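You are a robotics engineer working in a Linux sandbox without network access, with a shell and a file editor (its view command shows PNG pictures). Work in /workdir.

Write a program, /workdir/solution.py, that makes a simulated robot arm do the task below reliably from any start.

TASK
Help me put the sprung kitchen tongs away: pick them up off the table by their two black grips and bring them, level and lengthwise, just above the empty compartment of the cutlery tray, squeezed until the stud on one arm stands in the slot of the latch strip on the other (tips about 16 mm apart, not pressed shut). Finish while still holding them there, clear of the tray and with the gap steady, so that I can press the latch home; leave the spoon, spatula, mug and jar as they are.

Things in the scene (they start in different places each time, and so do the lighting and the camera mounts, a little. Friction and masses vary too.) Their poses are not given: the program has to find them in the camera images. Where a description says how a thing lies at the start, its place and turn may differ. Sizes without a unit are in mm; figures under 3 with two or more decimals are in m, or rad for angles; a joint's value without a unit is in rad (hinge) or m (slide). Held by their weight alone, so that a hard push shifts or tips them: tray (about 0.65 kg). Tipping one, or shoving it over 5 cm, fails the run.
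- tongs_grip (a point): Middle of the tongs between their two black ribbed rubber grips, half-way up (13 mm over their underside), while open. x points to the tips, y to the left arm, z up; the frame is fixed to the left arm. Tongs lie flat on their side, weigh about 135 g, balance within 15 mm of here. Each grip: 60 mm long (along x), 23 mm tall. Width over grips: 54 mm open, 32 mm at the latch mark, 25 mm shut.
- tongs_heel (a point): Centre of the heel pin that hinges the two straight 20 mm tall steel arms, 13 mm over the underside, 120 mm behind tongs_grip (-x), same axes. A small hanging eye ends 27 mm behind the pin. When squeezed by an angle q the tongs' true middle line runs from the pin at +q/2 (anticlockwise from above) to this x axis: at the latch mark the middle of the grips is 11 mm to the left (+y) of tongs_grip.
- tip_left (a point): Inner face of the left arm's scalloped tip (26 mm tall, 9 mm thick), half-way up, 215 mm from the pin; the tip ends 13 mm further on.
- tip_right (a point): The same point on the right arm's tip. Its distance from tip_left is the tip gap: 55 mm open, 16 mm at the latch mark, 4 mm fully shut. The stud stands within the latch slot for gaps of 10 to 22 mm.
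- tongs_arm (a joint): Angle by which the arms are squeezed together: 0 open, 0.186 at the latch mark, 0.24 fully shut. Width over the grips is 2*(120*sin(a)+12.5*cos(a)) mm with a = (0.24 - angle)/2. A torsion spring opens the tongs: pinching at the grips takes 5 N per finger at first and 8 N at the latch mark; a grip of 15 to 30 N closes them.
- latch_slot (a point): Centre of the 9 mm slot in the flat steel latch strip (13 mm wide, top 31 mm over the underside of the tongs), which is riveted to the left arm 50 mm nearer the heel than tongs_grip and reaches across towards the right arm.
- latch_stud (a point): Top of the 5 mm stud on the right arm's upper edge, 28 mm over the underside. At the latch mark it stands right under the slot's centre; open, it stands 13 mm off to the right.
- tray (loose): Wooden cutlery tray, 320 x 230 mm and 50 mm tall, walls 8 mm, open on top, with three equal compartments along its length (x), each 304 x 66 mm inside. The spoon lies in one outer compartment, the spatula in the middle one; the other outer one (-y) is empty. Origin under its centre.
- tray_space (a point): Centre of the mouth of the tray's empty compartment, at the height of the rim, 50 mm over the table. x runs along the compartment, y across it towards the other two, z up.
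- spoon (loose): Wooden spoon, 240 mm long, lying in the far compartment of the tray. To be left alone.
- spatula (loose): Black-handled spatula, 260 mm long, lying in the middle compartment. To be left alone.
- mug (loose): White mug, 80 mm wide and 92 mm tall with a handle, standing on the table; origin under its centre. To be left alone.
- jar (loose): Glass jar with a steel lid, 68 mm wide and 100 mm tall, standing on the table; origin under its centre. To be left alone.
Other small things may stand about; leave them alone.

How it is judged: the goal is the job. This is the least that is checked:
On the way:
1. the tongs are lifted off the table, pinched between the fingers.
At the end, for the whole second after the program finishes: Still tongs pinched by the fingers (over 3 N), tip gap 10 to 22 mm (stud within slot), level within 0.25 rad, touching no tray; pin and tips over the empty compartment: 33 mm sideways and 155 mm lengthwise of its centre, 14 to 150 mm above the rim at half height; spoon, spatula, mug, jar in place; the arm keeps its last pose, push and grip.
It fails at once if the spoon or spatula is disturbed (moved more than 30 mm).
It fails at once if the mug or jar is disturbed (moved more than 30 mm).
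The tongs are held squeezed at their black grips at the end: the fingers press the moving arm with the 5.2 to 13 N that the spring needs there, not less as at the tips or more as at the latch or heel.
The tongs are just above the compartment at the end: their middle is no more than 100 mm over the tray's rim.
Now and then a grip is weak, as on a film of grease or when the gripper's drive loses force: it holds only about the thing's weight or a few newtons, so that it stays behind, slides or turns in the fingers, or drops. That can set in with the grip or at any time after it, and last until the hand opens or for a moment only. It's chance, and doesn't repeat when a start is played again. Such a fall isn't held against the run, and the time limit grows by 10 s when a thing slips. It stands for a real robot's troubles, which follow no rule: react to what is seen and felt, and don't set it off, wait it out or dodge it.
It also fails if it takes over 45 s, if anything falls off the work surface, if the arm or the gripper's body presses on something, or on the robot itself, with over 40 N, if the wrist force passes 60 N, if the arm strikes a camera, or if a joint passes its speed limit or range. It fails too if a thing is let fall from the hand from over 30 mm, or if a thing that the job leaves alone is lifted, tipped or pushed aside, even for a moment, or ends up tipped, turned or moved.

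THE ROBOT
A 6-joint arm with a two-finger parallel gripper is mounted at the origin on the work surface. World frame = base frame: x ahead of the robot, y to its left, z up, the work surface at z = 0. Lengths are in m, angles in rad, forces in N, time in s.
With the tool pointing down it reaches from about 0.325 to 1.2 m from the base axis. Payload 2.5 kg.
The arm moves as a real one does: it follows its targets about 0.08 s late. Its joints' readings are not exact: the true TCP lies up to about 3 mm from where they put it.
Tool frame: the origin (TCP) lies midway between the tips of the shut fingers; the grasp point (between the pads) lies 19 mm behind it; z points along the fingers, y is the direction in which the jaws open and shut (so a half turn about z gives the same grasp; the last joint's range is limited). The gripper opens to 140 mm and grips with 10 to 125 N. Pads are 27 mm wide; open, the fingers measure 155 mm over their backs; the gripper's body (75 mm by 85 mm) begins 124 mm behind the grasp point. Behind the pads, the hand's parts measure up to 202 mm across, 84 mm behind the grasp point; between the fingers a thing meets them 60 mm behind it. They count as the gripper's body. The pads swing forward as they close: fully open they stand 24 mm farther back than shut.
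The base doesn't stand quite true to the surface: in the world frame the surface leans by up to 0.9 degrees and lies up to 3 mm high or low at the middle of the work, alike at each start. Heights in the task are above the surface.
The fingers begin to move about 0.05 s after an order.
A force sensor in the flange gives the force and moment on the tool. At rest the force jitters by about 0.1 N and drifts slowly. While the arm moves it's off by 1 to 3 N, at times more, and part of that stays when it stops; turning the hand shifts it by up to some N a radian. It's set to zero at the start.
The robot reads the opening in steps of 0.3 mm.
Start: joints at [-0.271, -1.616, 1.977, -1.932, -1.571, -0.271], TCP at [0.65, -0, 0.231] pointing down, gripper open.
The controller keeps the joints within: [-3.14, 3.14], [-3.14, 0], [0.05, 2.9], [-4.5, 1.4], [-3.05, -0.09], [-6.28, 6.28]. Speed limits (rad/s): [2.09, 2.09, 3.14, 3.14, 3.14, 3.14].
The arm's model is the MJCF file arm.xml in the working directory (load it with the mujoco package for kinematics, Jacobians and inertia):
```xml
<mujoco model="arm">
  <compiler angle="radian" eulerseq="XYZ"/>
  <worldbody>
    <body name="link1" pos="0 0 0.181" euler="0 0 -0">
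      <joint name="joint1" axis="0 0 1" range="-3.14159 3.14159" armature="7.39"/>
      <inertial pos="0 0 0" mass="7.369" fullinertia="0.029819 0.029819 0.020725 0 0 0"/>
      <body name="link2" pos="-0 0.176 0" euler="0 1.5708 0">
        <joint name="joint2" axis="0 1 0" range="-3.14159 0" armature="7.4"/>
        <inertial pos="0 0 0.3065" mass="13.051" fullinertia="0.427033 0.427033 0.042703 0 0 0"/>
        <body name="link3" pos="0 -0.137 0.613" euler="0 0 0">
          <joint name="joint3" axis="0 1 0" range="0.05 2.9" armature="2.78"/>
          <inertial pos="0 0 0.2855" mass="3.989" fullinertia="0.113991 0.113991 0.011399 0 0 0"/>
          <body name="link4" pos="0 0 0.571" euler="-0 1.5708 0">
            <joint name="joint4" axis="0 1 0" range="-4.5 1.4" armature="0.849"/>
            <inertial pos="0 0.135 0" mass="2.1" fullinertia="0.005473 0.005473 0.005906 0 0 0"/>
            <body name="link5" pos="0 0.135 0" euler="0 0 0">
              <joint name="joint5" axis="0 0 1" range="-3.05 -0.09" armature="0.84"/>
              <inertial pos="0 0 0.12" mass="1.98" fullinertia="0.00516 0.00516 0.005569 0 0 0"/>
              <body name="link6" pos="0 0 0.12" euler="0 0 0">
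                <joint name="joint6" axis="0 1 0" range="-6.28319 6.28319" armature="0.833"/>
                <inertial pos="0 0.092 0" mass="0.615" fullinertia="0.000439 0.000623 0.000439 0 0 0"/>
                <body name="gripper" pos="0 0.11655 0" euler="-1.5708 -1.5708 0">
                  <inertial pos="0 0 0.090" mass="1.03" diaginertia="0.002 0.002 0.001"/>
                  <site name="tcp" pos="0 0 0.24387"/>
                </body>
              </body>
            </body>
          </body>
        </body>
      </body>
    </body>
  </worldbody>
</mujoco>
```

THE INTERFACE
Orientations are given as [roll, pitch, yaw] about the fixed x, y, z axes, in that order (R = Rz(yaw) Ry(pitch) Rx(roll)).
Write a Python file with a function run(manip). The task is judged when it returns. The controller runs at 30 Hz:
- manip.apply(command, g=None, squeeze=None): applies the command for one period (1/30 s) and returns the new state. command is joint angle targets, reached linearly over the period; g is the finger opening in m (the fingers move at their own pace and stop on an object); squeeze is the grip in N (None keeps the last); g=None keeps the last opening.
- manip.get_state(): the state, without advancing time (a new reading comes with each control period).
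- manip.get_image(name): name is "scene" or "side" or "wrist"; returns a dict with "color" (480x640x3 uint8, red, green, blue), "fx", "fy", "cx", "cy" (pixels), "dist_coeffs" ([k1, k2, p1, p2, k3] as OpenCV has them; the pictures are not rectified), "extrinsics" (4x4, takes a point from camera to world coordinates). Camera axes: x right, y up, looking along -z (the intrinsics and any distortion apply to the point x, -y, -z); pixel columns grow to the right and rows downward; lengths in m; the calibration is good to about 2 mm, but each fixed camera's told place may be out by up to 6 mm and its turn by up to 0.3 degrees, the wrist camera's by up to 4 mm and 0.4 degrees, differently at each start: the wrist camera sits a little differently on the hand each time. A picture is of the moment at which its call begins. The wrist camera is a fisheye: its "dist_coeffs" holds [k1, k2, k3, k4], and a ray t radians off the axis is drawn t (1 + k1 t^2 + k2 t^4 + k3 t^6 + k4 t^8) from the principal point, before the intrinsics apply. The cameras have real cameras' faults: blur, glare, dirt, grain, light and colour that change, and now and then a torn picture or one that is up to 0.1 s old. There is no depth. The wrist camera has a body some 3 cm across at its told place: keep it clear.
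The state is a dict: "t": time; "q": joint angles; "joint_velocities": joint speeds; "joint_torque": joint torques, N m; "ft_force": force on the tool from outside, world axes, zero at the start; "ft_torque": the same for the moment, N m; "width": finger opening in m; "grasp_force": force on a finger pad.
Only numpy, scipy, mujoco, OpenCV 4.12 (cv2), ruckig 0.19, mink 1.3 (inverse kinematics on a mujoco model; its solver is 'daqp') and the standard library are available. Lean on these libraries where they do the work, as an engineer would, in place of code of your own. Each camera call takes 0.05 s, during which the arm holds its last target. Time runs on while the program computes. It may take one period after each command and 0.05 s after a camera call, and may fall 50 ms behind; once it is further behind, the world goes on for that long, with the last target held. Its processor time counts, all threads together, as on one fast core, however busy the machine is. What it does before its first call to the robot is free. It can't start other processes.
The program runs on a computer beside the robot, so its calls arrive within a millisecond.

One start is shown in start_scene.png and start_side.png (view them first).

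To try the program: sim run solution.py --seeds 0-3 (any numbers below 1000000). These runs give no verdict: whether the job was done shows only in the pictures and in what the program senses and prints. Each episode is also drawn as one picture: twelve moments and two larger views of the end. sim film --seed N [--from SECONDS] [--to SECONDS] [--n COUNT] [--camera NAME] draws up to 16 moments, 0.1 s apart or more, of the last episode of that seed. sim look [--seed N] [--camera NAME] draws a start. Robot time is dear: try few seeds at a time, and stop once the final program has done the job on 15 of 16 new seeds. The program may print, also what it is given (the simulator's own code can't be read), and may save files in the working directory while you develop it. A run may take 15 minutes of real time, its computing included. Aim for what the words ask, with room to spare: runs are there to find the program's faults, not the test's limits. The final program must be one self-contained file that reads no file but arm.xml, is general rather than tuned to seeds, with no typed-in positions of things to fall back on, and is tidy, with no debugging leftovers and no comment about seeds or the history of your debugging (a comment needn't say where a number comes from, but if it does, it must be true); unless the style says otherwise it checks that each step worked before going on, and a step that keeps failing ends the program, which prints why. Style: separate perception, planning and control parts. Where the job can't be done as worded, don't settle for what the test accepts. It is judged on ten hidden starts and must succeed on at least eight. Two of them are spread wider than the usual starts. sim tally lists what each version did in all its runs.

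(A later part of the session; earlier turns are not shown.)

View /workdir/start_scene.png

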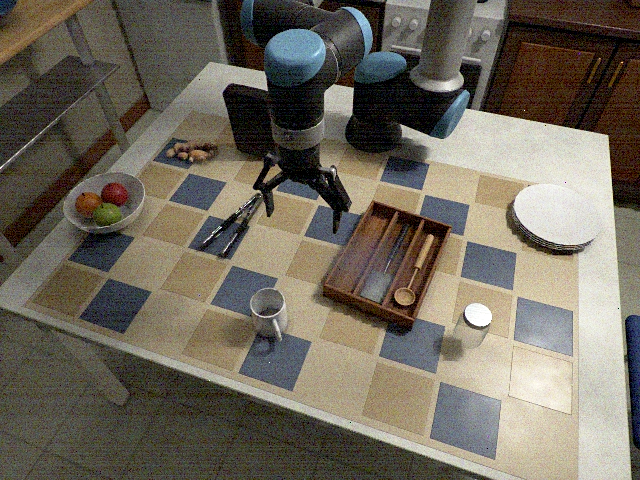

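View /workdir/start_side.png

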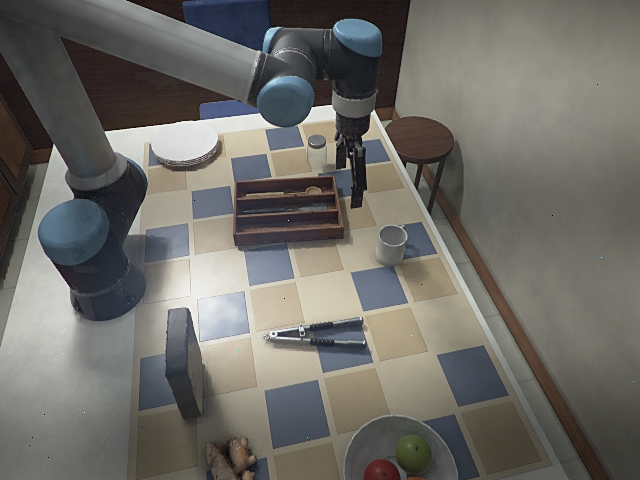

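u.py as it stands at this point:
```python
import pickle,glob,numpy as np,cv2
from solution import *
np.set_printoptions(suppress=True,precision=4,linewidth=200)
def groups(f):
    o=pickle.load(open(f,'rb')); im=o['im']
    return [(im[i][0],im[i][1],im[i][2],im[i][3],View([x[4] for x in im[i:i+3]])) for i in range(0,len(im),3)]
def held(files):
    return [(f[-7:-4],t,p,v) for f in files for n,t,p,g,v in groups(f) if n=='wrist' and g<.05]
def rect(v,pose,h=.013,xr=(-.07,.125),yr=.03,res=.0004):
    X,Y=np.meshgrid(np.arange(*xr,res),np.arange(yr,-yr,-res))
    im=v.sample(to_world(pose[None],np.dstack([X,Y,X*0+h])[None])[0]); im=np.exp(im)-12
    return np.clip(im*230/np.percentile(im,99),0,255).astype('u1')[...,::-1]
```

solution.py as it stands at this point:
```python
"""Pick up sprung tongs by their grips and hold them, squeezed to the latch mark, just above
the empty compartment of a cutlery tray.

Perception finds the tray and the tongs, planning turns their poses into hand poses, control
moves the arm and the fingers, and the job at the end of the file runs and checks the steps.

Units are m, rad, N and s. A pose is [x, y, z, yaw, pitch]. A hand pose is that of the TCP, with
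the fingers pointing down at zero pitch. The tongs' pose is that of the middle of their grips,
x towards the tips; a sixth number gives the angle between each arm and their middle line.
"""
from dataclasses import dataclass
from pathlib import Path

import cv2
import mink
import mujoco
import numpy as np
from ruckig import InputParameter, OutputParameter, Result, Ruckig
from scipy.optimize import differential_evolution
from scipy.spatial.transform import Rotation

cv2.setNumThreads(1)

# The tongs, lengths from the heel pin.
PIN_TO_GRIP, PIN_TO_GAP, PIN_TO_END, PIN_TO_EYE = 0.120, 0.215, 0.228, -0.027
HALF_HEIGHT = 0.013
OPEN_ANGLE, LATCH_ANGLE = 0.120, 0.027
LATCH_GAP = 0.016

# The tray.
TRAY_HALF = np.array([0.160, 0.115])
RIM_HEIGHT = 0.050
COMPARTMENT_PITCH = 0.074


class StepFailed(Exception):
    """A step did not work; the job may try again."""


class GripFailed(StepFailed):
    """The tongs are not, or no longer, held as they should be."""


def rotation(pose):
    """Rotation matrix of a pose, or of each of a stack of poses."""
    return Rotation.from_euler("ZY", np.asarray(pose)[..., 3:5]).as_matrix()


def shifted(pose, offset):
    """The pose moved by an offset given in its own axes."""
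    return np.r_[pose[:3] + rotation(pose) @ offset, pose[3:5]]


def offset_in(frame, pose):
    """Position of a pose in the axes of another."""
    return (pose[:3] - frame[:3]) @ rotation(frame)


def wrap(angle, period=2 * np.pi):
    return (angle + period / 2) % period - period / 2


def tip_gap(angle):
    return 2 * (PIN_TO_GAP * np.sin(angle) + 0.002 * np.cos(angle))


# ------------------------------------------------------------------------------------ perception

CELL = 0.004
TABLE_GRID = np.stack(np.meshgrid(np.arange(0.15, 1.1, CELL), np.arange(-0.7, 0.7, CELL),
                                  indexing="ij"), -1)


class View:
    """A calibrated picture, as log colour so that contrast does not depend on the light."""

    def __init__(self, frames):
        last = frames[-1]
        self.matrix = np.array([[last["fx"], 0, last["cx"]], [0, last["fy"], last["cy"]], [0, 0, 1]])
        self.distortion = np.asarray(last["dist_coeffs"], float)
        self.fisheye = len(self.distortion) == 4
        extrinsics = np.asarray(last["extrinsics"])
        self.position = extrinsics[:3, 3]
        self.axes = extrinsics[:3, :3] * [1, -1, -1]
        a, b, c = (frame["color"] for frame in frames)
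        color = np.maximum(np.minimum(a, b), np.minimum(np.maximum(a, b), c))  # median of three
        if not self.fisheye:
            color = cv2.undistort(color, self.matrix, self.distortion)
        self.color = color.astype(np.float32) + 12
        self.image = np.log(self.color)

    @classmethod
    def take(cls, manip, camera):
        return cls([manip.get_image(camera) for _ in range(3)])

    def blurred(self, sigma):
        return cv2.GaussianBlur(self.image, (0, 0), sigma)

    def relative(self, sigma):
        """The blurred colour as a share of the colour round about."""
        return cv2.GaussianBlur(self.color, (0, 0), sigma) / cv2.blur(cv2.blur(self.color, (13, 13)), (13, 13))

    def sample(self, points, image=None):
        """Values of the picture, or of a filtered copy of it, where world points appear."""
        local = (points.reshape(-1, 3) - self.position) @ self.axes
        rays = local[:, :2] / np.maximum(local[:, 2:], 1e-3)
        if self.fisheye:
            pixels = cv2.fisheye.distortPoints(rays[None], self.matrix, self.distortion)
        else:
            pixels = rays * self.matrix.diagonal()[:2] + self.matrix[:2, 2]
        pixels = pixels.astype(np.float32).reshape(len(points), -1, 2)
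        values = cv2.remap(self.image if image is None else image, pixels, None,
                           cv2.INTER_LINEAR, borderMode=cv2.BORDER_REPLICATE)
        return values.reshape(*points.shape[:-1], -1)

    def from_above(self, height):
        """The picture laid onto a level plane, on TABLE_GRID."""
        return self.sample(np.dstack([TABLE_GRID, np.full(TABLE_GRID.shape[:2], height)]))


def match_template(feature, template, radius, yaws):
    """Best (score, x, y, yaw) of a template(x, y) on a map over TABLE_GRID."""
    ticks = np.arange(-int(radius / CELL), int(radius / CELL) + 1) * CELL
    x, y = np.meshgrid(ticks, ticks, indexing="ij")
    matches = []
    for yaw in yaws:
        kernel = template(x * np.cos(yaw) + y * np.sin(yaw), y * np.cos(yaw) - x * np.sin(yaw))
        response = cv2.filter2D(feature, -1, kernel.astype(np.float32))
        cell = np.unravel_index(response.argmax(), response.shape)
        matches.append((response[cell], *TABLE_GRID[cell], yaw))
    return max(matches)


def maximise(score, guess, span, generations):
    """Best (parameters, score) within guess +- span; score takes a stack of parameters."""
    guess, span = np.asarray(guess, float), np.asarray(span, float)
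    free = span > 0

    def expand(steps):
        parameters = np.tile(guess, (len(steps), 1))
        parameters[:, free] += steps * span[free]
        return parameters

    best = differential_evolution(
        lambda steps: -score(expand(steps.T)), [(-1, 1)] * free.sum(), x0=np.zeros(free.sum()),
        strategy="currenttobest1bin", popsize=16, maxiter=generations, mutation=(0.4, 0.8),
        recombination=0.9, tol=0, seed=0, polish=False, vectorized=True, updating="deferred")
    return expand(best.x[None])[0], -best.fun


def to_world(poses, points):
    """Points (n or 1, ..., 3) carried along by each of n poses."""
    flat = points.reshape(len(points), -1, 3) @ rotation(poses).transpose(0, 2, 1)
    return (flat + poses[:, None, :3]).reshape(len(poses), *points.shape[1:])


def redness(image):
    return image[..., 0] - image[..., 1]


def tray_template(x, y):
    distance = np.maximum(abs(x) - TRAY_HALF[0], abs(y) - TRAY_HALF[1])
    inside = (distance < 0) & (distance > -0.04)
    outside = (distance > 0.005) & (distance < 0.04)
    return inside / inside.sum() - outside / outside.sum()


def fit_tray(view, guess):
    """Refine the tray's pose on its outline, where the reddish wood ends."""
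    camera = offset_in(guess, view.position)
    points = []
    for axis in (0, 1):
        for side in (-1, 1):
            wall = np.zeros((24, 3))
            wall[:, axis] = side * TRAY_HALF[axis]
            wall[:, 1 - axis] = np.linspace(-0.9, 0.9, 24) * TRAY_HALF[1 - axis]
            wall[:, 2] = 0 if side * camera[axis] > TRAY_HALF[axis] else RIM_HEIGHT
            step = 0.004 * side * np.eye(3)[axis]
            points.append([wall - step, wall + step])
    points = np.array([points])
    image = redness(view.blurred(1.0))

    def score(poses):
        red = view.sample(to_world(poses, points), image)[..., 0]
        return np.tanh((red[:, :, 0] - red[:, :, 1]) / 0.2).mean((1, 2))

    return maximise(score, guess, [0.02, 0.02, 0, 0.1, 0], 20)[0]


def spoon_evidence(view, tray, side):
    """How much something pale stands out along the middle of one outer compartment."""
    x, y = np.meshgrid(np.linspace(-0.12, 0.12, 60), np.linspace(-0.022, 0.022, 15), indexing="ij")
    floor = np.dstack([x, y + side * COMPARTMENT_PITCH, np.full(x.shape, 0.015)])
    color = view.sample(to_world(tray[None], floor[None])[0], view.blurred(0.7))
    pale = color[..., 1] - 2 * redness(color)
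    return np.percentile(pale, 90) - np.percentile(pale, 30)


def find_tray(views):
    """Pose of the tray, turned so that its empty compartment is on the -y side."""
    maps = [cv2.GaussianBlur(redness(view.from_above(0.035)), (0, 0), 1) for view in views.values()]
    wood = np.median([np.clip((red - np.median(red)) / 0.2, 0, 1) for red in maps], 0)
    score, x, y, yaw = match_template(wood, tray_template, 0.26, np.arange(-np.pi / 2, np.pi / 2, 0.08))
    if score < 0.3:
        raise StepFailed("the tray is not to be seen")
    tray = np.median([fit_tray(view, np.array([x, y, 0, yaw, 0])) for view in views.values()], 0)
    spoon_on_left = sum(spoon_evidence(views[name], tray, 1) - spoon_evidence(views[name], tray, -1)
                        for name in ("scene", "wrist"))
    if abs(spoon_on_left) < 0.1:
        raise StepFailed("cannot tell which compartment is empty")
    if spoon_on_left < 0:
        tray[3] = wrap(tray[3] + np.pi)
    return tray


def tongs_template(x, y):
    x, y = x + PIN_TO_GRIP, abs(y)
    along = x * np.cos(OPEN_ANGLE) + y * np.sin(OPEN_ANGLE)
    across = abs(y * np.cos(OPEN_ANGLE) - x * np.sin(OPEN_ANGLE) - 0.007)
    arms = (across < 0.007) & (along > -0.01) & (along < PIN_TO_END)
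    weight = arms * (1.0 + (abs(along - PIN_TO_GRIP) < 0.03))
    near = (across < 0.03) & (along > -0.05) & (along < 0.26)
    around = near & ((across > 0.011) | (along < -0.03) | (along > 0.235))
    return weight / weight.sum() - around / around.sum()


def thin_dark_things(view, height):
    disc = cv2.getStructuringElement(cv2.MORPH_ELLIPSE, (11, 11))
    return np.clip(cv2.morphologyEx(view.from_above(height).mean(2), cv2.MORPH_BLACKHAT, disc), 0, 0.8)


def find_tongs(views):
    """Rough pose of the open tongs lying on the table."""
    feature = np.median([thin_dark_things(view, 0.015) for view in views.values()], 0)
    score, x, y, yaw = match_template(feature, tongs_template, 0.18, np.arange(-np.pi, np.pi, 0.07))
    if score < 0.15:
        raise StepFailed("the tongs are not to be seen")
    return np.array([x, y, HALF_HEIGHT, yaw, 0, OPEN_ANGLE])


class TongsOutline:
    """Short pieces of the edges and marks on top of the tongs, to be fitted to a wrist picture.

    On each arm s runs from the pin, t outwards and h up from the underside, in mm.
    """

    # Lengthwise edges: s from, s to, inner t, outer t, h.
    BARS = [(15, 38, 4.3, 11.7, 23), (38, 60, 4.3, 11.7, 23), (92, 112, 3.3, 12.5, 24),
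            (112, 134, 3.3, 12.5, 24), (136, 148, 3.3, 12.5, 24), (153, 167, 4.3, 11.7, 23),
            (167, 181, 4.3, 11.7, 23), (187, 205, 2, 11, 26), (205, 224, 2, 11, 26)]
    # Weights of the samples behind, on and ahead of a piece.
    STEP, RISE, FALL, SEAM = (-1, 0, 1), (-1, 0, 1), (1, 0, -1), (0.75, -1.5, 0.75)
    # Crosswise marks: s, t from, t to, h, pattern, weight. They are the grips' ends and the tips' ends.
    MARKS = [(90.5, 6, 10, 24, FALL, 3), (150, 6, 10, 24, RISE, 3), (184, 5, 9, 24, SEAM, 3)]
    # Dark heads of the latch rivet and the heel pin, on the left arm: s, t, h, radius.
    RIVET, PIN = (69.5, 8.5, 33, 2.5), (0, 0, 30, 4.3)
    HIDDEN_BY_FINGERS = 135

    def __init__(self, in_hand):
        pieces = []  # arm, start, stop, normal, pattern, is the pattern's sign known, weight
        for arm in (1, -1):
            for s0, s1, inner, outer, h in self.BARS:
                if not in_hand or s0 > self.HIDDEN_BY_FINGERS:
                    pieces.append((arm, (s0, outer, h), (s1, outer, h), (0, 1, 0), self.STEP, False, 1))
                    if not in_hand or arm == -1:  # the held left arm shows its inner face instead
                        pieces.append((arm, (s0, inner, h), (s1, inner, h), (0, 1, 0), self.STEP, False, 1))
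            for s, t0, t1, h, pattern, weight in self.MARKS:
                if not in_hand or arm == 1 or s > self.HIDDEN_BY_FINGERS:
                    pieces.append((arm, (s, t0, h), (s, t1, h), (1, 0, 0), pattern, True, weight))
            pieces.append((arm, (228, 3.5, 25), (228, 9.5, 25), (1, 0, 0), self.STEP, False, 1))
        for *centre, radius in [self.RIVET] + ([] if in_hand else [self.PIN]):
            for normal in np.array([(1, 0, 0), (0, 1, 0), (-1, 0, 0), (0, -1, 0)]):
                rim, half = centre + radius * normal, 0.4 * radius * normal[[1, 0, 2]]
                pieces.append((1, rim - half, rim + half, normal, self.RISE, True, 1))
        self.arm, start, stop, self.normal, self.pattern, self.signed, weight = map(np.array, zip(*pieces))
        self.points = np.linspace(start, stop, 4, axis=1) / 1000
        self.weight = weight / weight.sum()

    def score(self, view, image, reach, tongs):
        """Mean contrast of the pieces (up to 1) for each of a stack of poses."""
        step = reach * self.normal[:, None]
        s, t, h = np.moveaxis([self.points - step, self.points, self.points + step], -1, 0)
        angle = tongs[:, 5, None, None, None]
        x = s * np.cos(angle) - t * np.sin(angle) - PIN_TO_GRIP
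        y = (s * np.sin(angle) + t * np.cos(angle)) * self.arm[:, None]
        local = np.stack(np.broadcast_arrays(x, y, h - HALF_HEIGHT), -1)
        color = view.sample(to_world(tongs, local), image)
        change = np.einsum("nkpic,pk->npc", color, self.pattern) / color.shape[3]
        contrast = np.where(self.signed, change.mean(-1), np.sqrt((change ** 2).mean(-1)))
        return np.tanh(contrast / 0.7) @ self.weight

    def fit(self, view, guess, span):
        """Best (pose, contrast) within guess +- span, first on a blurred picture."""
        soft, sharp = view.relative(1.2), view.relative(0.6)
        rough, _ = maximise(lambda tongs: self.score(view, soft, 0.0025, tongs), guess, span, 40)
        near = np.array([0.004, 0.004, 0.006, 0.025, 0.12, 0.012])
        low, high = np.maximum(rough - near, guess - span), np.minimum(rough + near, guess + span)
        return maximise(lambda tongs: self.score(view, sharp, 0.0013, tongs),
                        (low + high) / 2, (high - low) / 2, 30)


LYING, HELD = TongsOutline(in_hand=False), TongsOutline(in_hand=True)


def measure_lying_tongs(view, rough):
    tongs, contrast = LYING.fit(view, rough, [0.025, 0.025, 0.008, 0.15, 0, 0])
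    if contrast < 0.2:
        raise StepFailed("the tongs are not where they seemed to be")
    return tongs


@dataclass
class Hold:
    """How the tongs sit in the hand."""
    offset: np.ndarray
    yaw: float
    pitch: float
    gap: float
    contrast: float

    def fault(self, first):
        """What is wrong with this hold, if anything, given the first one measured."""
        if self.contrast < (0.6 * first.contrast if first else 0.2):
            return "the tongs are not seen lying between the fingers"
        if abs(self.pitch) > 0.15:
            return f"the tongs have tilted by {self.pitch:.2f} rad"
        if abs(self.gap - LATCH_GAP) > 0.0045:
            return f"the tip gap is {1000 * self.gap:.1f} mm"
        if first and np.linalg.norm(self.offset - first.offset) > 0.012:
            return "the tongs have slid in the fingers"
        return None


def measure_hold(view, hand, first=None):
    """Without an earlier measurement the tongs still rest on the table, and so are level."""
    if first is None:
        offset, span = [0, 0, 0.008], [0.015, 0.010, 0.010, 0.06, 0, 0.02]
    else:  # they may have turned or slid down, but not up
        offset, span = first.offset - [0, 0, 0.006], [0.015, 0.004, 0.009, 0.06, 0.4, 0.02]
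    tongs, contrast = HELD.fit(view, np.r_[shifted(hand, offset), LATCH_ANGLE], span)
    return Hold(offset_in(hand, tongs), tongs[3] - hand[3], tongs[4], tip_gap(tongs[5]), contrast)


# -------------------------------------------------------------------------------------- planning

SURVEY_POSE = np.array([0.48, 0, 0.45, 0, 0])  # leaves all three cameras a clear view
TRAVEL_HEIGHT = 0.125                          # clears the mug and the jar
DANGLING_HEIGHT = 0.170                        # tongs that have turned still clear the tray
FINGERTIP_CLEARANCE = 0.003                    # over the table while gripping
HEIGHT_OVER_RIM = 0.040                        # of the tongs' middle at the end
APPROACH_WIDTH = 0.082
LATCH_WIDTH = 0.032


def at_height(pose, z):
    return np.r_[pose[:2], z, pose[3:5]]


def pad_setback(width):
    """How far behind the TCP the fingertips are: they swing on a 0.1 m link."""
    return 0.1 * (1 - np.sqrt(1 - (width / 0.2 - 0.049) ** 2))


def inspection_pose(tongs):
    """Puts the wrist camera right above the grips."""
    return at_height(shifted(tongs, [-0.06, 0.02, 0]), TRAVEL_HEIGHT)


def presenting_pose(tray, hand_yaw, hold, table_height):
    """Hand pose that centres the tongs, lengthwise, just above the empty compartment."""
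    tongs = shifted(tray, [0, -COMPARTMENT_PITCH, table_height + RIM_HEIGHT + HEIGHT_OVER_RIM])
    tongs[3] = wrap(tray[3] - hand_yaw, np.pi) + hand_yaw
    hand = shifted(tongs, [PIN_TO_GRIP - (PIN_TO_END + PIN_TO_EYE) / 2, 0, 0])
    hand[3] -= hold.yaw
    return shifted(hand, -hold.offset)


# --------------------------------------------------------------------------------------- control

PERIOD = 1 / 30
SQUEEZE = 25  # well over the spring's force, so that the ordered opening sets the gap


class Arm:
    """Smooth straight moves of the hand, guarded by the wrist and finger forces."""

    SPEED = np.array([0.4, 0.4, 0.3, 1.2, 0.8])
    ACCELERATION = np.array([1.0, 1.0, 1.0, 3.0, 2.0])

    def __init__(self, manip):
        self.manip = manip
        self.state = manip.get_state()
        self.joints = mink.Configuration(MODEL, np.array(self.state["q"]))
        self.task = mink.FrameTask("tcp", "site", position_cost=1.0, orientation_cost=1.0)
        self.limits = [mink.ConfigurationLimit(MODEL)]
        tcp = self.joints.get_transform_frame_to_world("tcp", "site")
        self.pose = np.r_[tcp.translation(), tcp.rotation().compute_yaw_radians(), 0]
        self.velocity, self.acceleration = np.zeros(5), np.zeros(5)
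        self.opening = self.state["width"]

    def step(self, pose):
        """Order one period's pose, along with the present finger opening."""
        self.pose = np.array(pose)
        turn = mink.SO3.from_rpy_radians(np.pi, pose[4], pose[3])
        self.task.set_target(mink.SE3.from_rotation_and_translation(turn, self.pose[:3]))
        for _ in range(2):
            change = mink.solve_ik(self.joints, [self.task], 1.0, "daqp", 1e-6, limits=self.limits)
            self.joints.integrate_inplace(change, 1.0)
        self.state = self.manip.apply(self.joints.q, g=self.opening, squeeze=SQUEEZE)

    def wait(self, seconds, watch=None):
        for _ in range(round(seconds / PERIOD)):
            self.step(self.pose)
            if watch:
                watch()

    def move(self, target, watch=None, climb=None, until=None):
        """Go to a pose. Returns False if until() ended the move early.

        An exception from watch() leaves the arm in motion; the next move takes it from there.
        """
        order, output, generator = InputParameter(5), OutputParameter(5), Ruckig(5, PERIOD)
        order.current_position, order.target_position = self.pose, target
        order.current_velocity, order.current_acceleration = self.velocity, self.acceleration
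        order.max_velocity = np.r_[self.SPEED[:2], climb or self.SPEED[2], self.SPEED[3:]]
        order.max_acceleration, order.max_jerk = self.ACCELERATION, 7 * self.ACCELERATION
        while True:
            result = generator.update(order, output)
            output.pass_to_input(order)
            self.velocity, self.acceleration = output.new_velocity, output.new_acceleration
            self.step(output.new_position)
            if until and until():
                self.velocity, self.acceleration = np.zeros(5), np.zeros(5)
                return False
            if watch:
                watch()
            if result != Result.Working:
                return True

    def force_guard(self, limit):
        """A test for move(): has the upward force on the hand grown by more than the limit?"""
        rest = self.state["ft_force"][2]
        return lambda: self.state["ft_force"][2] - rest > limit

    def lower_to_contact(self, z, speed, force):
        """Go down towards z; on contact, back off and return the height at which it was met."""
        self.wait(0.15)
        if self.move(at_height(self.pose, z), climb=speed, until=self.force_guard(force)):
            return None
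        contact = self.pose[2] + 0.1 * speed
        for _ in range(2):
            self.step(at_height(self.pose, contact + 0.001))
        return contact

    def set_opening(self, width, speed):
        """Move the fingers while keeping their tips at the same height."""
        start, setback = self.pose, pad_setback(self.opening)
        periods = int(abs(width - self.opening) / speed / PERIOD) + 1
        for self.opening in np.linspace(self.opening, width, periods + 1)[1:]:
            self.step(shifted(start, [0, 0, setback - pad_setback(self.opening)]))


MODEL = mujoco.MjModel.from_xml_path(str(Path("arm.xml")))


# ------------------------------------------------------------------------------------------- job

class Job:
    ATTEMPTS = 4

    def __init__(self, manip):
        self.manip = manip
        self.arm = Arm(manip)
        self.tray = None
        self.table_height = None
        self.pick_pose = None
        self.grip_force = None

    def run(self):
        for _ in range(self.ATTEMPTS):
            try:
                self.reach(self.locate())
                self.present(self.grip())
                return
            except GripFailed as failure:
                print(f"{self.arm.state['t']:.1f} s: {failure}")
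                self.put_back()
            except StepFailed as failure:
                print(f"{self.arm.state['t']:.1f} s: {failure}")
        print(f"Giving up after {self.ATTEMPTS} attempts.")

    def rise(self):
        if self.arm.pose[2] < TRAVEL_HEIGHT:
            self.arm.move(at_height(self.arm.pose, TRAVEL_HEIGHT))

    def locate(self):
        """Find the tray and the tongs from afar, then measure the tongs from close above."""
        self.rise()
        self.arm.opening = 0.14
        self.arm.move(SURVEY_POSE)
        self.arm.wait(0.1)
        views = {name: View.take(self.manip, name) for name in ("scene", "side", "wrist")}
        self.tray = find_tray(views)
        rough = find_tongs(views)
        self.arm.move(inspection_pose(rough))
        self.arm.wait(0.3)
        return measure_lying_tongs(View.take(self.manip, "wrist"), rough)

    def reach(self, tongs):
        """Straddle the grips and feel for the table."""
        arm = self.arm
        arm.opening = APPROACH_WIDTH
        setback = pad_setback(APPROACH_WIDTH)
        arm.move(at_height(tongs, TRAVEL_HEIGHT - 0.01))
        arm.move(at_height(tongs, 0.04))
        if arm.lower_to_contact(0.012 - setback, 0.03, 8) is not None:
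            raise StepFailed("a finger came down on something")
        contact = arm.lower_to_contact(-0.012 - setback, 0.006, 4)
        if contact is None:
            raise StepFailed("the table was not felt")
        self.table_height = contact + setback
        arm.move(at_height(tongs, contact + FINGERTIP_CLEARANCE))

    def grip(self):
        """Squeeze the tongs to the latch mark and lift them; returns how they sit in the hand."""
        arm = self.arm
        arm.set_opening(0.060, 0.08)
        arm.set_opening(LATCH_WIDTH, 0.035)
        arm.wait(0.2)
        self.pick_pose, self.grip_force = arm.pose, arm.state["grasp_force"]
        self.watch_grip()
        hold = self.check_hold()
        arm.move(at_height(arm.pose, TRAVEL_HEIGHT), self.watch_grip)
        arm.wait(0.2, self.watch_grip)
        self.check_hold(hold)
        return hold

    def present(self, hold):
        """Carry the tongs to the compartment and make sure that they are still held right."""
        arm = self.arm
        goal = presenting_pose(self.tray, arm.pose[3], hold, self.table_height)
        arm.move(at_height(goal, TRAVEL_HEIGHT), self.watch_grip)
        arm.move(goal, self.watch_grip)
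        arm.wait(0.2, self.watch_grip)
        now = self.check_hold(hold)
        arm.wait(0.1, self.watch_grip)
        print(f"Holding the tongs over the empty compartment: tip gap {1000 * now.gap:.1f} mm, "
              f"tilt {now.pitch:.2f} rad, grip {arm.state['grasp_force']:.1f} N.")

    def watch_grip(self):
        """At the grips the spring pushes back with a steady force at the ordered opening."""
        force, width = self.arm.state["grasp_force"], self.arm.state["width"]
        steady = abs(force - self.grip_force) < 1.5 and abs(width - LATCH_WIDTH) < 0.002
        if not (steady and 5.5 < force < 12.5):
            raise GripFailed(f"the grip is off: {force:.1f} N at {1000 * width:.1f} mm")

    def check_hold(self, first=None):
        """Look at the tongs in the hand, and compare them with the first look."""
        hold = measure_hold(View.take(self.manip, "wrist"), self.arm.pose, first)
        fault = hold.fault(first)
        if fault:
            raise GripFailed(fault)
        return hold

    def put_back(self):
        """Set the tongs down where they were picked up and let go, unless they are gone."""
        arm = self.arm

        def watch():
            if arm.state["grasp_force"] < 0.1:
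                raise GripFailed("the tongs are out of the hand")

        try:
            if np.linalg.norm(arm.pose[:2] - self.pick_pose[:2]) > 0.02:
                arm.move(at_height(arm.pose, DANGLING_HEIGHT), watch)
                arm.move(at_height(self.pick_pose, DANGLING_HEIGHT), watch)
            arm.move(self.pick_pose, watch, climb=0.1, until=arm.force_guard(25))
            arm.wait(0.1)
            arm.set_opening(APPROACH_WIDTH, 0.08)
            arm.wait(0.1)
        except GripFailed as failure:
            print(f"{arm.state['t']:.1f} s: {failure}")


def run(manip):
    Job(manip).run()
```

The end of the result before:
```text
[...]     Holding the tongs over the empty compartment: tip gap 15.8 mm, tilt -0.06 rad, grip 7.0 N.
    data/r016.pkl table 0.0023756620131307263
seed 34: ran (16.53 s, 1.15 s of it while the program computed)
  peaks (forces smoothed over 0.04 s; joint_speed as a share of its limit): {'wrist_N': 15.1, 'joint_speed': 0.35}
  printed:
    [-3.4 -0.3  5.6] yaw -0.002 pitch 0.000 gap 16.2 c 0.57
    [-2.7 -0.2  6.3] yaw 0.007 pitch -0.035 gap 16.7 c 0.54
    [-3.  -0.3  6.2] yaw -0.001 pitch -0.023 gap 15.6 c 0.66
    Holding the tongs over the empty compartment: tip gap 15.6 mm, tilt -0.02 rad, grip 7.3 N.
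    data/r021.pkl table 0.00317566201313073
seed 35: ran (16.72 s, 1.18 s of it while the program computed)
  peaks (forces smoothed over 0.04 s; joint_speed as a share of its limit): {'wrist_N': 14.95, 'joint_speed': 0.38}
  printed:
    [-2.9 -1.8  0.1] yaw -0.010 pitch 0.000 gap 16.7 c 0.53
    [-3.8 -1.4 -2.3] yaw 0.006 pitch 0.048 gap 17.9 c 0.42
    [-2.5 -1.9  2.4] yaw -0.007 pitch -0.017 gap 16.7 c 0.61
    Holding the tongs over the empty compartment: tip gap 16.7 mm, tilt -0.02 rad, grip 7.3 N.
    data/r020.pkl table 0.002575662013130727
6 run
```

```bash
cd /workdir; cat > t5.py <<'E'
from u import *
from multiprocessing import Pool
def parts(feature,x,y,yaw):
    t=np.arange(-45,46)*CELL; X,Y=np.meshgrid(t,t,indexing='ij'); a=X*np.cos(yaw)+Y*np.sin(yaw); b=Y*np.cos(yaw)-X*np.sin(yaw)
    return 0
def go(f):
    G=groups(f); V={g[0]:g[4] for g in G[:3]}; tr=find_tray(V)
    F=np.median([thin_dark_things(v,.015) for v in V.values()],0); yaws=np.arange(-np.pi,np.pi,.07)
    out=[]
    for name,Fm in(('raw',F),('clip',np.minimum(F,.4)/.4),):
        s,x,y,a=match_template(Fm,tongs_template,.18,yaws)
        fl=match_template(Fm,tongs_template,.18,a+np.pi+np.arange(-.4,.4,.07))[0]
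        L=(TABLE_GRID-[x,y])@rotation([0,0,0,a,0])[:2,:2]; F2=Fm*~((abs(L[...,0]+.02)<.15)&(abs(L[...,1])<.055))
        out+=[s,fl,*match_template(F2,tongs_template,.18,yaws)[:3]]
    r=np.array([x,y,.013,a,0,.12]); sp=[0.025, 0.025, 0.008, 0.15, 0, 0]
    c=LYING.fit(G[3][4],r,sp)[1]; c2=LYING.fit(G[3][4],r+[0,0,0,np.pi,0,0],sp)[1]; c3=LYING.fit(G[3][4],np.r_[tr[:2],.013,tr[3],0,.12],sp)[1]
    sv=sum(spoon_evidence(V[n],tr,1)-spoon_evidence(V[n],tr,-1) for n in('scene','wrist'))
    return f[5:9],np.round(out,2),np.round([c,c2,c3,sv],2),np.round([x,y,a],2),tr[[0,1,3]].round(2)
if __name__=='__main__':
    for r in Pool(4).map(go,sorted(glob.glob('data/[rx]*.pkl'))): print(*r)
E
OMP_NUM_THREADS=1 python t5.py
```

```text
r008 [0.45 0.28 0.25 0.49 0.24 0.68 0.42 0.43 0.49 0.24] [0.49 0.16 0.15 1.76] [ 0.53 -0.13  0.22] [0.53 0.26 0.05]
r009 [ 0.53  0.32  0.32  0.3  -0.52  0.71  0.45  0.48  0.31 -0.58] [0.55 0.17 0.07 1.16] [ 0.54 -0.21  0.08] [ 0.53  0.29 -0.08]
r010 [ 0.46  0.26  0.27  0.29 -0.52  0.72  0.4   0.46  0.29 -0.52] [0.5  0.13 0.11 1.71] [ 0.54 -0.14 -0.55] [ 0.67  0.2  -0.17]
r011 [ 0.42  0.28  0.22  0.3  -0.52  0.63  0.42  0.41  0.31 -0.53] [0.55 0.19 0.13 0.66] [ 0.44 -0.32 -0.48] [0.66 0.15 0.24]
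r012 [ 0.55  0.34  0.28  0.39 -0.06  0.8   0.46  0.45  0.31 -0.51] [0.53 0.16 0.1  2.12] [0.49 0.26 0.22] [ 0.47 -0.1  -0.25]
r013 [ 0.54  0.34  0.24  0.65 -0.19  0.75  0.49  0.43  0.27 -0.55] [0.52 0.14 0.12 0.98] [0.53 0.29 0.08] [ 0.53 -0.13 -0.29]
r016 [ 0.39  0.28  0.23  0.3  -0.52  0.54  0.41  0.41  0.27 -0.56] [0.54 0.19 0.13 0.82] [ 0.53 -0.29 -0.06] [ 0.5   0.26 -0.13]
r017 [ 0.48  0.33  0.3   0.29 -0.5   0.65  0.46  0.43  0.3  -0.52] [0.61 0.18 0.14 1.67] [ 0.51 -0.19 -0.13] [ 0.53  0.15 -0.23]
r018 [ 0.52  0.34  0.34  0.49 -0.12  0.69  0.46  0.44  0.53 -0.32] [0.52 0.15 0.12 2.12] [0.59 0.1  0.01] [ 0.57 -0.18  0.1 ]
r019 [ 0.42  0.29  0.31  0.29 -0.52  0.65  0.4   0.45  0.51 -0.23] [0.44 0.14 0.14 0.57] [0.55 0.25 0.22] [ 0.58 -0.23 -0.27]
r020 [ 0.47  0.3   0.31  0.3  -0.52  0.69  0.42  0.46  0.31 -0.59] [0.46 0.16 0.07 1.02] [ 0.47 -0.26  0.29] [ 0.55  0.22 -0.27]
r021 [ 0.58  0.35  0.25  0.3  -0.53  0.78  0.48  0.43  0.3  -0.53] [0.51 0.13 0.06 1.63] [ 0.55 -0.15 -0.13] [ 0.56  0.3  -0.1 ]
x014 [ 0.36  0.31  0.31  0.41 -0.09  0.6   0.46  0.46  0.37 -0.12] [0.45 0.15 0.15 1.07] [0.55 0.17 0.08] [ 0.46 -0.12 -0.19]
x015 [ 0.35  0.3   0.31  0.58 -0.26  0.58  0.45  0.45  0.57 -0.26] [0.35 0.13 0.1  0.9 ] [ 0.59  0.15 -0.34] [ 0.6  -0.25 -0.21]
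```

```bash
cd /workdir; cat > t6.py <<'E'
from u import *
from multiprocessing import Pool
def go(f):
    if '/c' in f: o=pickle.load(open(f,'rb')); V={k:View([o[1][k]]*3) for k in('scene','side','wrist')}
    else: G=groups(f); V={g[0]:g[4] for g in G[:3]}
    Fs=[thin_dark_things(v,.015) for v in V.values()]; F=np.median(Fs,0); yaws=np.arange(-np.pi,np.pi,.07)
    out=[]
    for Fm,w in((np.minimum(F,.4)/.4,1.5),(np.minimum(F,.4)/.4,2),(np.mean(np.minimum(Fs,.4),0)/.4,1.5),(np.minimum(F,.3)/.3,1.5)):
        def T(x,y):
            k=tongs_template(x,y); return np.where(k<0,w*k,k)
        s,x,y,a=match_template(Fm,T,.18,yaws)
        fl=match_template(Fm,T,.18,a+np.pi+np.arange(-.4,.4,.07))[0]
        L=(TABLE_GRID-[x,y])@rotation([0,0,0,a,0])[:2,:2]; F2=Fm*~((abs(L[...,0]+.02)<.15)&(abs(L[...,1])<.055))
        out+=[s,fl,match_template(F2,T,.18,yaws)[0]]
    return np.round(out,2)
if __name__=='__main__':
    R=np.array(Pool(4).map(go,sorted(glob.glob('data/[crx]*.pkl')))); print(R); print(R.min(0),R.max(0),sep='\n')
E
OMP_NUM_THREADS=1 python t6.py
```

```text
[[0.54 0.32 0.31 0.4  0.23 0.22 0.43 0.28 0.27 0.48 0.36 0.35]
 [0.56 0.31 0.29 0.47 0.2  0.18 0.48 0.25 0.21 0.53 0.28 0.29]
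 [0.5  0.28 0.27 0.35 0.13 0.17 0.41 0.24 0.21 0.44 0.25 0.27]
 [0.56 0.27 0.33 0.46 0.18 0.23 0.37 0.19 0.23 0.51 0.25 0.34]
 [0.54 0.3  0.28 0.42 0.18 0.18 0.44 0.27 0.21 0.49 0.28 0.28]
 [0.56 0.25 0.31 0.46 0.14 0.23 0.43 0.2  0.2  0.52 0.26 0.31]
 [0.57 0.29 0.3  0.47 0.21 0.21 0.43 0.21 0.22 0.55 0.32 0.3 ]
 [0.6  0.32 0.36 0.49 0.2  0.24 0.43 0.24 0.27 0.55 0.31 0.36]
 [0.66 0.3  0.34 0.61 0.22 0.22 0.45 0.24 0.23 0.68 0.3  0.32]
 [0.52 0.29 0.28 0.4  0.16 0.15 0.35 0.21 0.2  0.49 0.26 0.28]
 [0.72 0.34 0.33 0.64 0.22 0.22 0.58 0.31 0.22 0.68 0.32 0.32]
 [0.65 0.36 0.33 0.54 0.25 0.26 0.54 0.31 0.28 0.6  0.33 0.32]
 [0.4  0.31 0.3  0.25 0.23 0.23 0.28 0.21 0.22 0.38 0.29 0.29]
 [0.5  0.32 0.32 0.35 0.22 0.25 0.31 0.21 0.23 0.44 0.31 0.33]
 [0.58 0.33 0.34 0.46 0.23 0.24 0.47 0.28 0.24 0.52 0.35 0.36]
 [0.57 0.3  0.33 0.5  0.21 0.23 0.45 0.25 0.26 0.59 0.3  0.33]
 [0.61 0.32 0.36 0.54 0.22 0.26 0.5  0.26 0.26 0.6  0.31 0.37]
 [0.68 0.35 0.31 0.58 0.22 0.22 0.57 0.31 0.2  0.63 0.32 0.31]
 [0.49 0.31 0.31 0.38 0.22 0.24 0.37 0.24 0.24 0.46 0.29 0.36]
 [0.5  0.34 0.35 0.43 0.26 0.28 0.32 0.25 0.28 0.51 0.31 0.32]]
[0.4  0.25 0.27 0.25 0.13 0.15 0.28 0.19 0.2  0.38 0.25 0.27]
[0.72 0.36 0.36 0.64 0.26 0.28 0.58 0.31 0.28 0.68 0.36 0.37]
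```

```bash
cd /workdir; python - <<'E'
s=open('solution.py').read()
def rep(a,b):
    global s
    assert s.count(a)==1,a
    s=s.replace(a,b)
rep('''"""Best (score, x, y, yaw) of a template(x, y) on a map over TABLE_GRID."""''','''"""For each yaw the best (score, x, y, yaw) of a template on a TABLE_GRID map; best first."""''')
rep("return max(matches)","return sorted(matches, reverse=True)")
rep('''    score, x, y, yaw = match_template(wood, tray_template, 0.26, np.arange(-np.pi / 2, np.pi / 2, 0.08))
''','''    yaws = np.arange(-np.pi / 2, np.pi / 2, 0.08)
    score, x, y, yaw = match_template(wood, tray_template, 0.26, yaws)[0]
''')
rep('''def tray_template(x, y):
    distance = np.maximum(abs(x) - TRAY_HALF[0], abs(y) - TRAY_HALF[1])
''','''def outside_tray(x, y):
    """How far points in the tray's axes lie outside its walls; negative inside."""
    return np.maximum(abs(x) - TRAY_HALF[0], abs(y) - TRAY_HALF[1])


def tray_template(x, y):
    distance = outside_tray(x, y)
''')
rep("weight / weight.sum() - around / around.sum()","weight / weight.sum() - 1.5 * around / around.sum()")
a=s.index('    return np.clip(cv2.morphologyEx'); b=s.index('class TongsOutline')
s=s[:a]+'''    darkness = cv2.morphologyEx(view.from_above(height).mean(2), cv2.MORPH_BLACKHAT, disc)
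    return np.minimum(darkness / 0.4, 1)


def find_tongs(views, least_score):
    """Up to three (score, rough pose) of what may be the open tongs lying on the table."""
    feature = np.median([thin_dark_things(view, 0.015) for view in views.values()], 0)
    yaws = np.arange(-np.pi, np.pi, 0.07)
    found = []
    for score, x, y, yaw in match_template(feature, tongs_template, 0.18, yaws):
        pose = np.array([x, y, HALF_HEIGHT, yaw, 0, OPEN_ANGLE])
        new = all(np.linalg.norm(pose[:2] - other[:2]) > 0.08 or abs(wrap(yaw - other[3])) > 0.6
                  for _, other in found)
        if new and score > least_score:
            found.append((score, pose))
    return found[:3]


'''+s[b:]
rep('''    tongs, contrast = LYING.fit(view, rough, [0.025, 0.025, 0.008, 0.15, 0, 0])
    if contrast < 0.2:
        raise StepFailed("the tongs are not where they seemed to be")
    return tongs
''','''    """Pose of the tongs from close above, or None if it is not the tongs that lie there."""
    tongs, contrast = LYING.fit(view, rough, [0.025, 0.025, 0.010, 0.15, 0, 0])
    return tongs if contrast > 0.24 else None
''')
rep('''APPROACH_WIDTH = 0.082
''','''APPROACH_WIDTHS = (0.082, 0.074, 0.066)        # the widest that has room is used
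FINGER_WIDTH, FINGER_THICKNESS = 0.027, 0.008
''')
rep('''def presenting_pose(''','''def approach_width(tongs, tray):
    """Opening with which the fingers fit round the grips beside the tray, or None."""
    for width in APPROACH_WIDTHS:
        corners = [shifted(tongs, [x * FINGER_WIDTH / 2, y * (width / 2 + FINGER_THICKNESS), 0])
                   for x in (-1, 1) for y in (-1, 1)]
        if min(outside_tray(*offset_in(tray, corner)[:2]) for corner in corners) > 0.005:
            return width
    return None


def presenting_pose(''')
a=s.index('        rough = find_tongs(views)'); b=s.index('    def grip(self)')
s=s[:a]+'''        for score, rough in find_tongs(views, self.least_score):
            if outside_tray(*offset_in(self.tray, rough)[:2]) < 0:
                continue
            self.arm.move(inspection_pose(rough))
            self.arm.wait(0.3)
            tongs = measure_lying_tongs(View.take(self.manip, "wrist"), rough)
            if tongs is not None:
                self.least_score = 0.75 * score  # if lost, they will look much the same again
                return tongs
        raise StepFailed("the tongs are not to be seen lying free on the table")

    def reach(self, tongs):
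        """Straddle the grips and feel for the table."""
        arm = self.arm
        self.open_width = approach_width(tongs, self.tray)
        if self.open_width is None:
            raise StepFailed("the tray leaves no room for the fingers round the grips")
        arm.opening, setback = self.open_width, pad_setback(self.open_width)
        arm.move(at_height(tongs, TRAVEL_HEIGHT - 0.01))
        arm.move(at_height(tongs, 0.040 - setback))
        if arm.lower_to_contact(0.015 - setback, 0.015, 6) is not None:
            raise StepFailed("a finger came down on something")
        contact = arm.lower_to_contact(-0.012 - setback, 0.006, 3.5)
        if contact is None:
            raise StepFailed("the table was not felt")
        self.table_height = contact + setback
        arm.move(at_height(tongs, contact + FINGERTIP_CLEARANCE))

'''+s[b:]
rep("arm.set_opening(APPROACH_WIDTH, 0.08)","arm.set_opening(self.open_width, 0.08)")
rep('''        self.tray = None
''','''        self.least_score = 0.3
        self.tray = None
        self.open_width = None
''')
rep('''        self.rise()
        self.arm.opening = 0.14
''','''        if self.arm.pose[2] < TRAVEL_HEIGHT:
            self.arm.move(at_height(self.arm.pose, TRAVEL_HEIGHT))
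        self.arm.opening = FULL_WIDTH
''')
rep('''    def rise(self):
        if self.arm.pose[2] < TRAVEL_HEIGHT:
            self.arm.move(at_height(self.arm.pose, TRAVEL_HEIGHT))

''','')
rep("LATCH_WIDTH = 0.032\n","LATCH_WIDTH, FULL_WIDTH = 0.032, 0.140\n")
rep('''MODEL = mujoco.MjModel.from_xml_path(str(Path("arm.xml")))


''','')
rep("PERIOD = 1 / 30\n",'MODEL = mujoco.MjModel.from_xml_path("arm.xml")\nPERIOD = 1 / 30\n')
rep("from pathlib import Path\n","")
rep("They are the grips' ends and the tips' ends.","The grips' ends and the seam behind a tip.")
open('solution.py','w').write(s)
E
cat > inj.py <<'E'

_MODE=__MODE__
_ap=_Rec.apply
def _apply(s,q,g=None,squeeze=None):
    j=s.job; a=j.arm; d=s.__dict__
    if j.pick_pose is not None and 't0' not in d:
        far=np.linalg.norm(a.pose[:2]-j.pick_pose[:2])
        if (_MODE=='drop' and a.pose[2]>.12) or (_MODE=='alarm' and far>.15) or (_MODE=='droptray' and far>.05 and outside_tray(*offset_in(j.tray,a.pose)[:2])<-.02): s.t0=a.state['t']; print('inject',s.t0)
    if 't0' in d and a.state['t']<s.t0+(.1 if _MODE=='alarm' else .5): g=.038 if _MODE=='alarm' else .065
    return _ap(s,q,g,squeeze)
_Rec.apply=_apply
if _MODE=='tilt':
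    _so=Arm.set_opening; _n=[0]
    _mv=Arm.move
    def _move(s,target,watch=None,**k):
        if watch and _n[0]==0 and target[2]==TRAVEL_HEIGHT:
            _n[0]=1; p=s.pose.copy(); s.set_opening(.065,.08); q=s.pose.copy(); q[2]=p[2]+.004; q[4]=-.5; _mv(s,q); s.set_opening(.032,.035); s.wait(.2)
        return _mv(s,target,watch,**k)
    Arm.move=_move
E
i=40; for m in drop alarm tilt droptray; do (cat solution.py rec.py; sed "s/__MODE__/'$m'/" inj.py) | sed "s#data/r{#data/i{#" > dev.py; echo == $m; sim run dev.py --seeds $i-$i; i=$((i+1)); done
```

```text
== drop
seed 40: ran (31.22 s, 2.06 s of it while the program computed)
  peaks (forces smoothed over 0.04 s; joint_speed as a share of its limit): {'wrist_N': 11.18, 'joint_speed': 0.46}
  printed:
    [-2.3  1.3  2.7] yaw 0.005 pitch 0.000 gap 16.3 c 0.65
    inject 12.5917
    12.7 s: the grip is off: 7.7 N at 34.8 mm
    12.8 s: the tongs are out of the hand
    [-2.3  1.2  2.8] yaw 0.003 pitch 0.000 gap 16.3 c 0.65
    [-2.   1.2  3.1] yaw 0.004 pitch -0.023 gap 15.6 c 0.57
    [-1.7  0.7  2.9] yaw 0.008 pitch -0.049 gap 15.8 c 0.61
    Holding the tongs over the empty compartment: tip gap 15.8 mm, tilt -0.05 rad, grip 7.2 N.
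    data/i022.pkl table 0.0027756620131307213
seed 40 drawn, picture: /workdir/pics/film_23_40.png
1 run
== alarm
seed 41: ran (37.59 s, 2.17 s of it while the program computed)
  peaks (forces smoothed over 0.04 s; joint_speed as a share of its limit): {'wrist_N': 15.96, 'joint_speed': 0.37}
  printed:
    [-3.  -1.9  7.9] yaw -0.002 pitch 0.000 gap 15.0 c 0.58
    [-3.7 -1.4  5.7] yaw 0.012 pitch 0.035 gap 17.7 c 0.56
    inject 13.8583
    13.9 s: the grip is off: 7.6 N at 34.8 mm
    [-2.2 -1.9  8.5] yaw -0.002 pitch 0.000 gap 15.0 c 0.58
    [-3.1 -1.4  5.6] yaw 0.014 pitch 0.051 gap 17.9 c 0.55
    [-1.6 -2.1  9.6] yaw 0.003 pitch -0.035 gap 16.0 c 0.68
    Holding the tongs over the empty compartment: tip gap 16.0 mm, tilt -0.03 rad, grip 7.1 N.
    data/i023.pkl table 0.00297566201313072
seed 41 drawn, picture: /workdir/pics/film_24_41.png
1 run
== tilt
seed 42: ran (36.98 s, 2.13 s of it while the program computed)
  peaks (forces smoothed over 0.04 s; joint_speed as a share of its limit): {'wrist_N': 14.87, 'joint_speed': 0.4}
  printed:
    [-3.5  0.1  5.3] yaw -0.016 pitch 0.000 gap 16.2 c 0.46
    [-2.2  0.9 -6.2] yaw -0.016 pitch 0.399 gap 17.8 c 0.45
    16.1 s: the tongs have tilted by 0.40 rad
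    [-3.4  0.   5.2] yaw -0.016 pitch 0.000 gap 16.2 c 0.45
    [-3.   0.4  5.4] yaw -0.008 pitch -0.035 gap 16.6 c 0.52
    [-3.2  0.2  5. ] yaw -0.013 pitch -0.021 gap 15.1 c 0.54
    Holding the tongs over the empty compartment: tip gap 15.1 mm, tilt -0.02 rad, grip 7.2 N.
    data/i024.pkl table 0.0033756620131307194
seed 42 drawn, picture: /workdir/pics/film_25_42.png
1 run
== droptray
seed 43: stopped at 20.61 s: the arm or the gripper's body pressed on something with over 40 N (gripper body on brick_tea_near0_c0) (20.61 s, 1.67 s of it while the program computed)
  peaks (forces smoothed over 0.04 s; joint_speed as a share of its limit): {'wrist_N': 35.37, 'joint_speed': 0.46}
  printed:
    [-3.6 -1.5  5. ] yaw -0.004 pitch 0.000 gap 16.7 c 0.58
    [-4.4 -1.3  2.9] yaw 0.002 pitch 0.031 gap 17.2 c 0.57
    inject 14.2333
    14.3 s: the grip is off: 7.5 N at 34.8 mm
    14.4 s: the tongs are out of the hand
seed 43 drawn, picture: /workdir/pics/film_26_43.png
1 run
```

View /workdir/pics/film_26_43.png

View /workdir/pics/film_25_42.png

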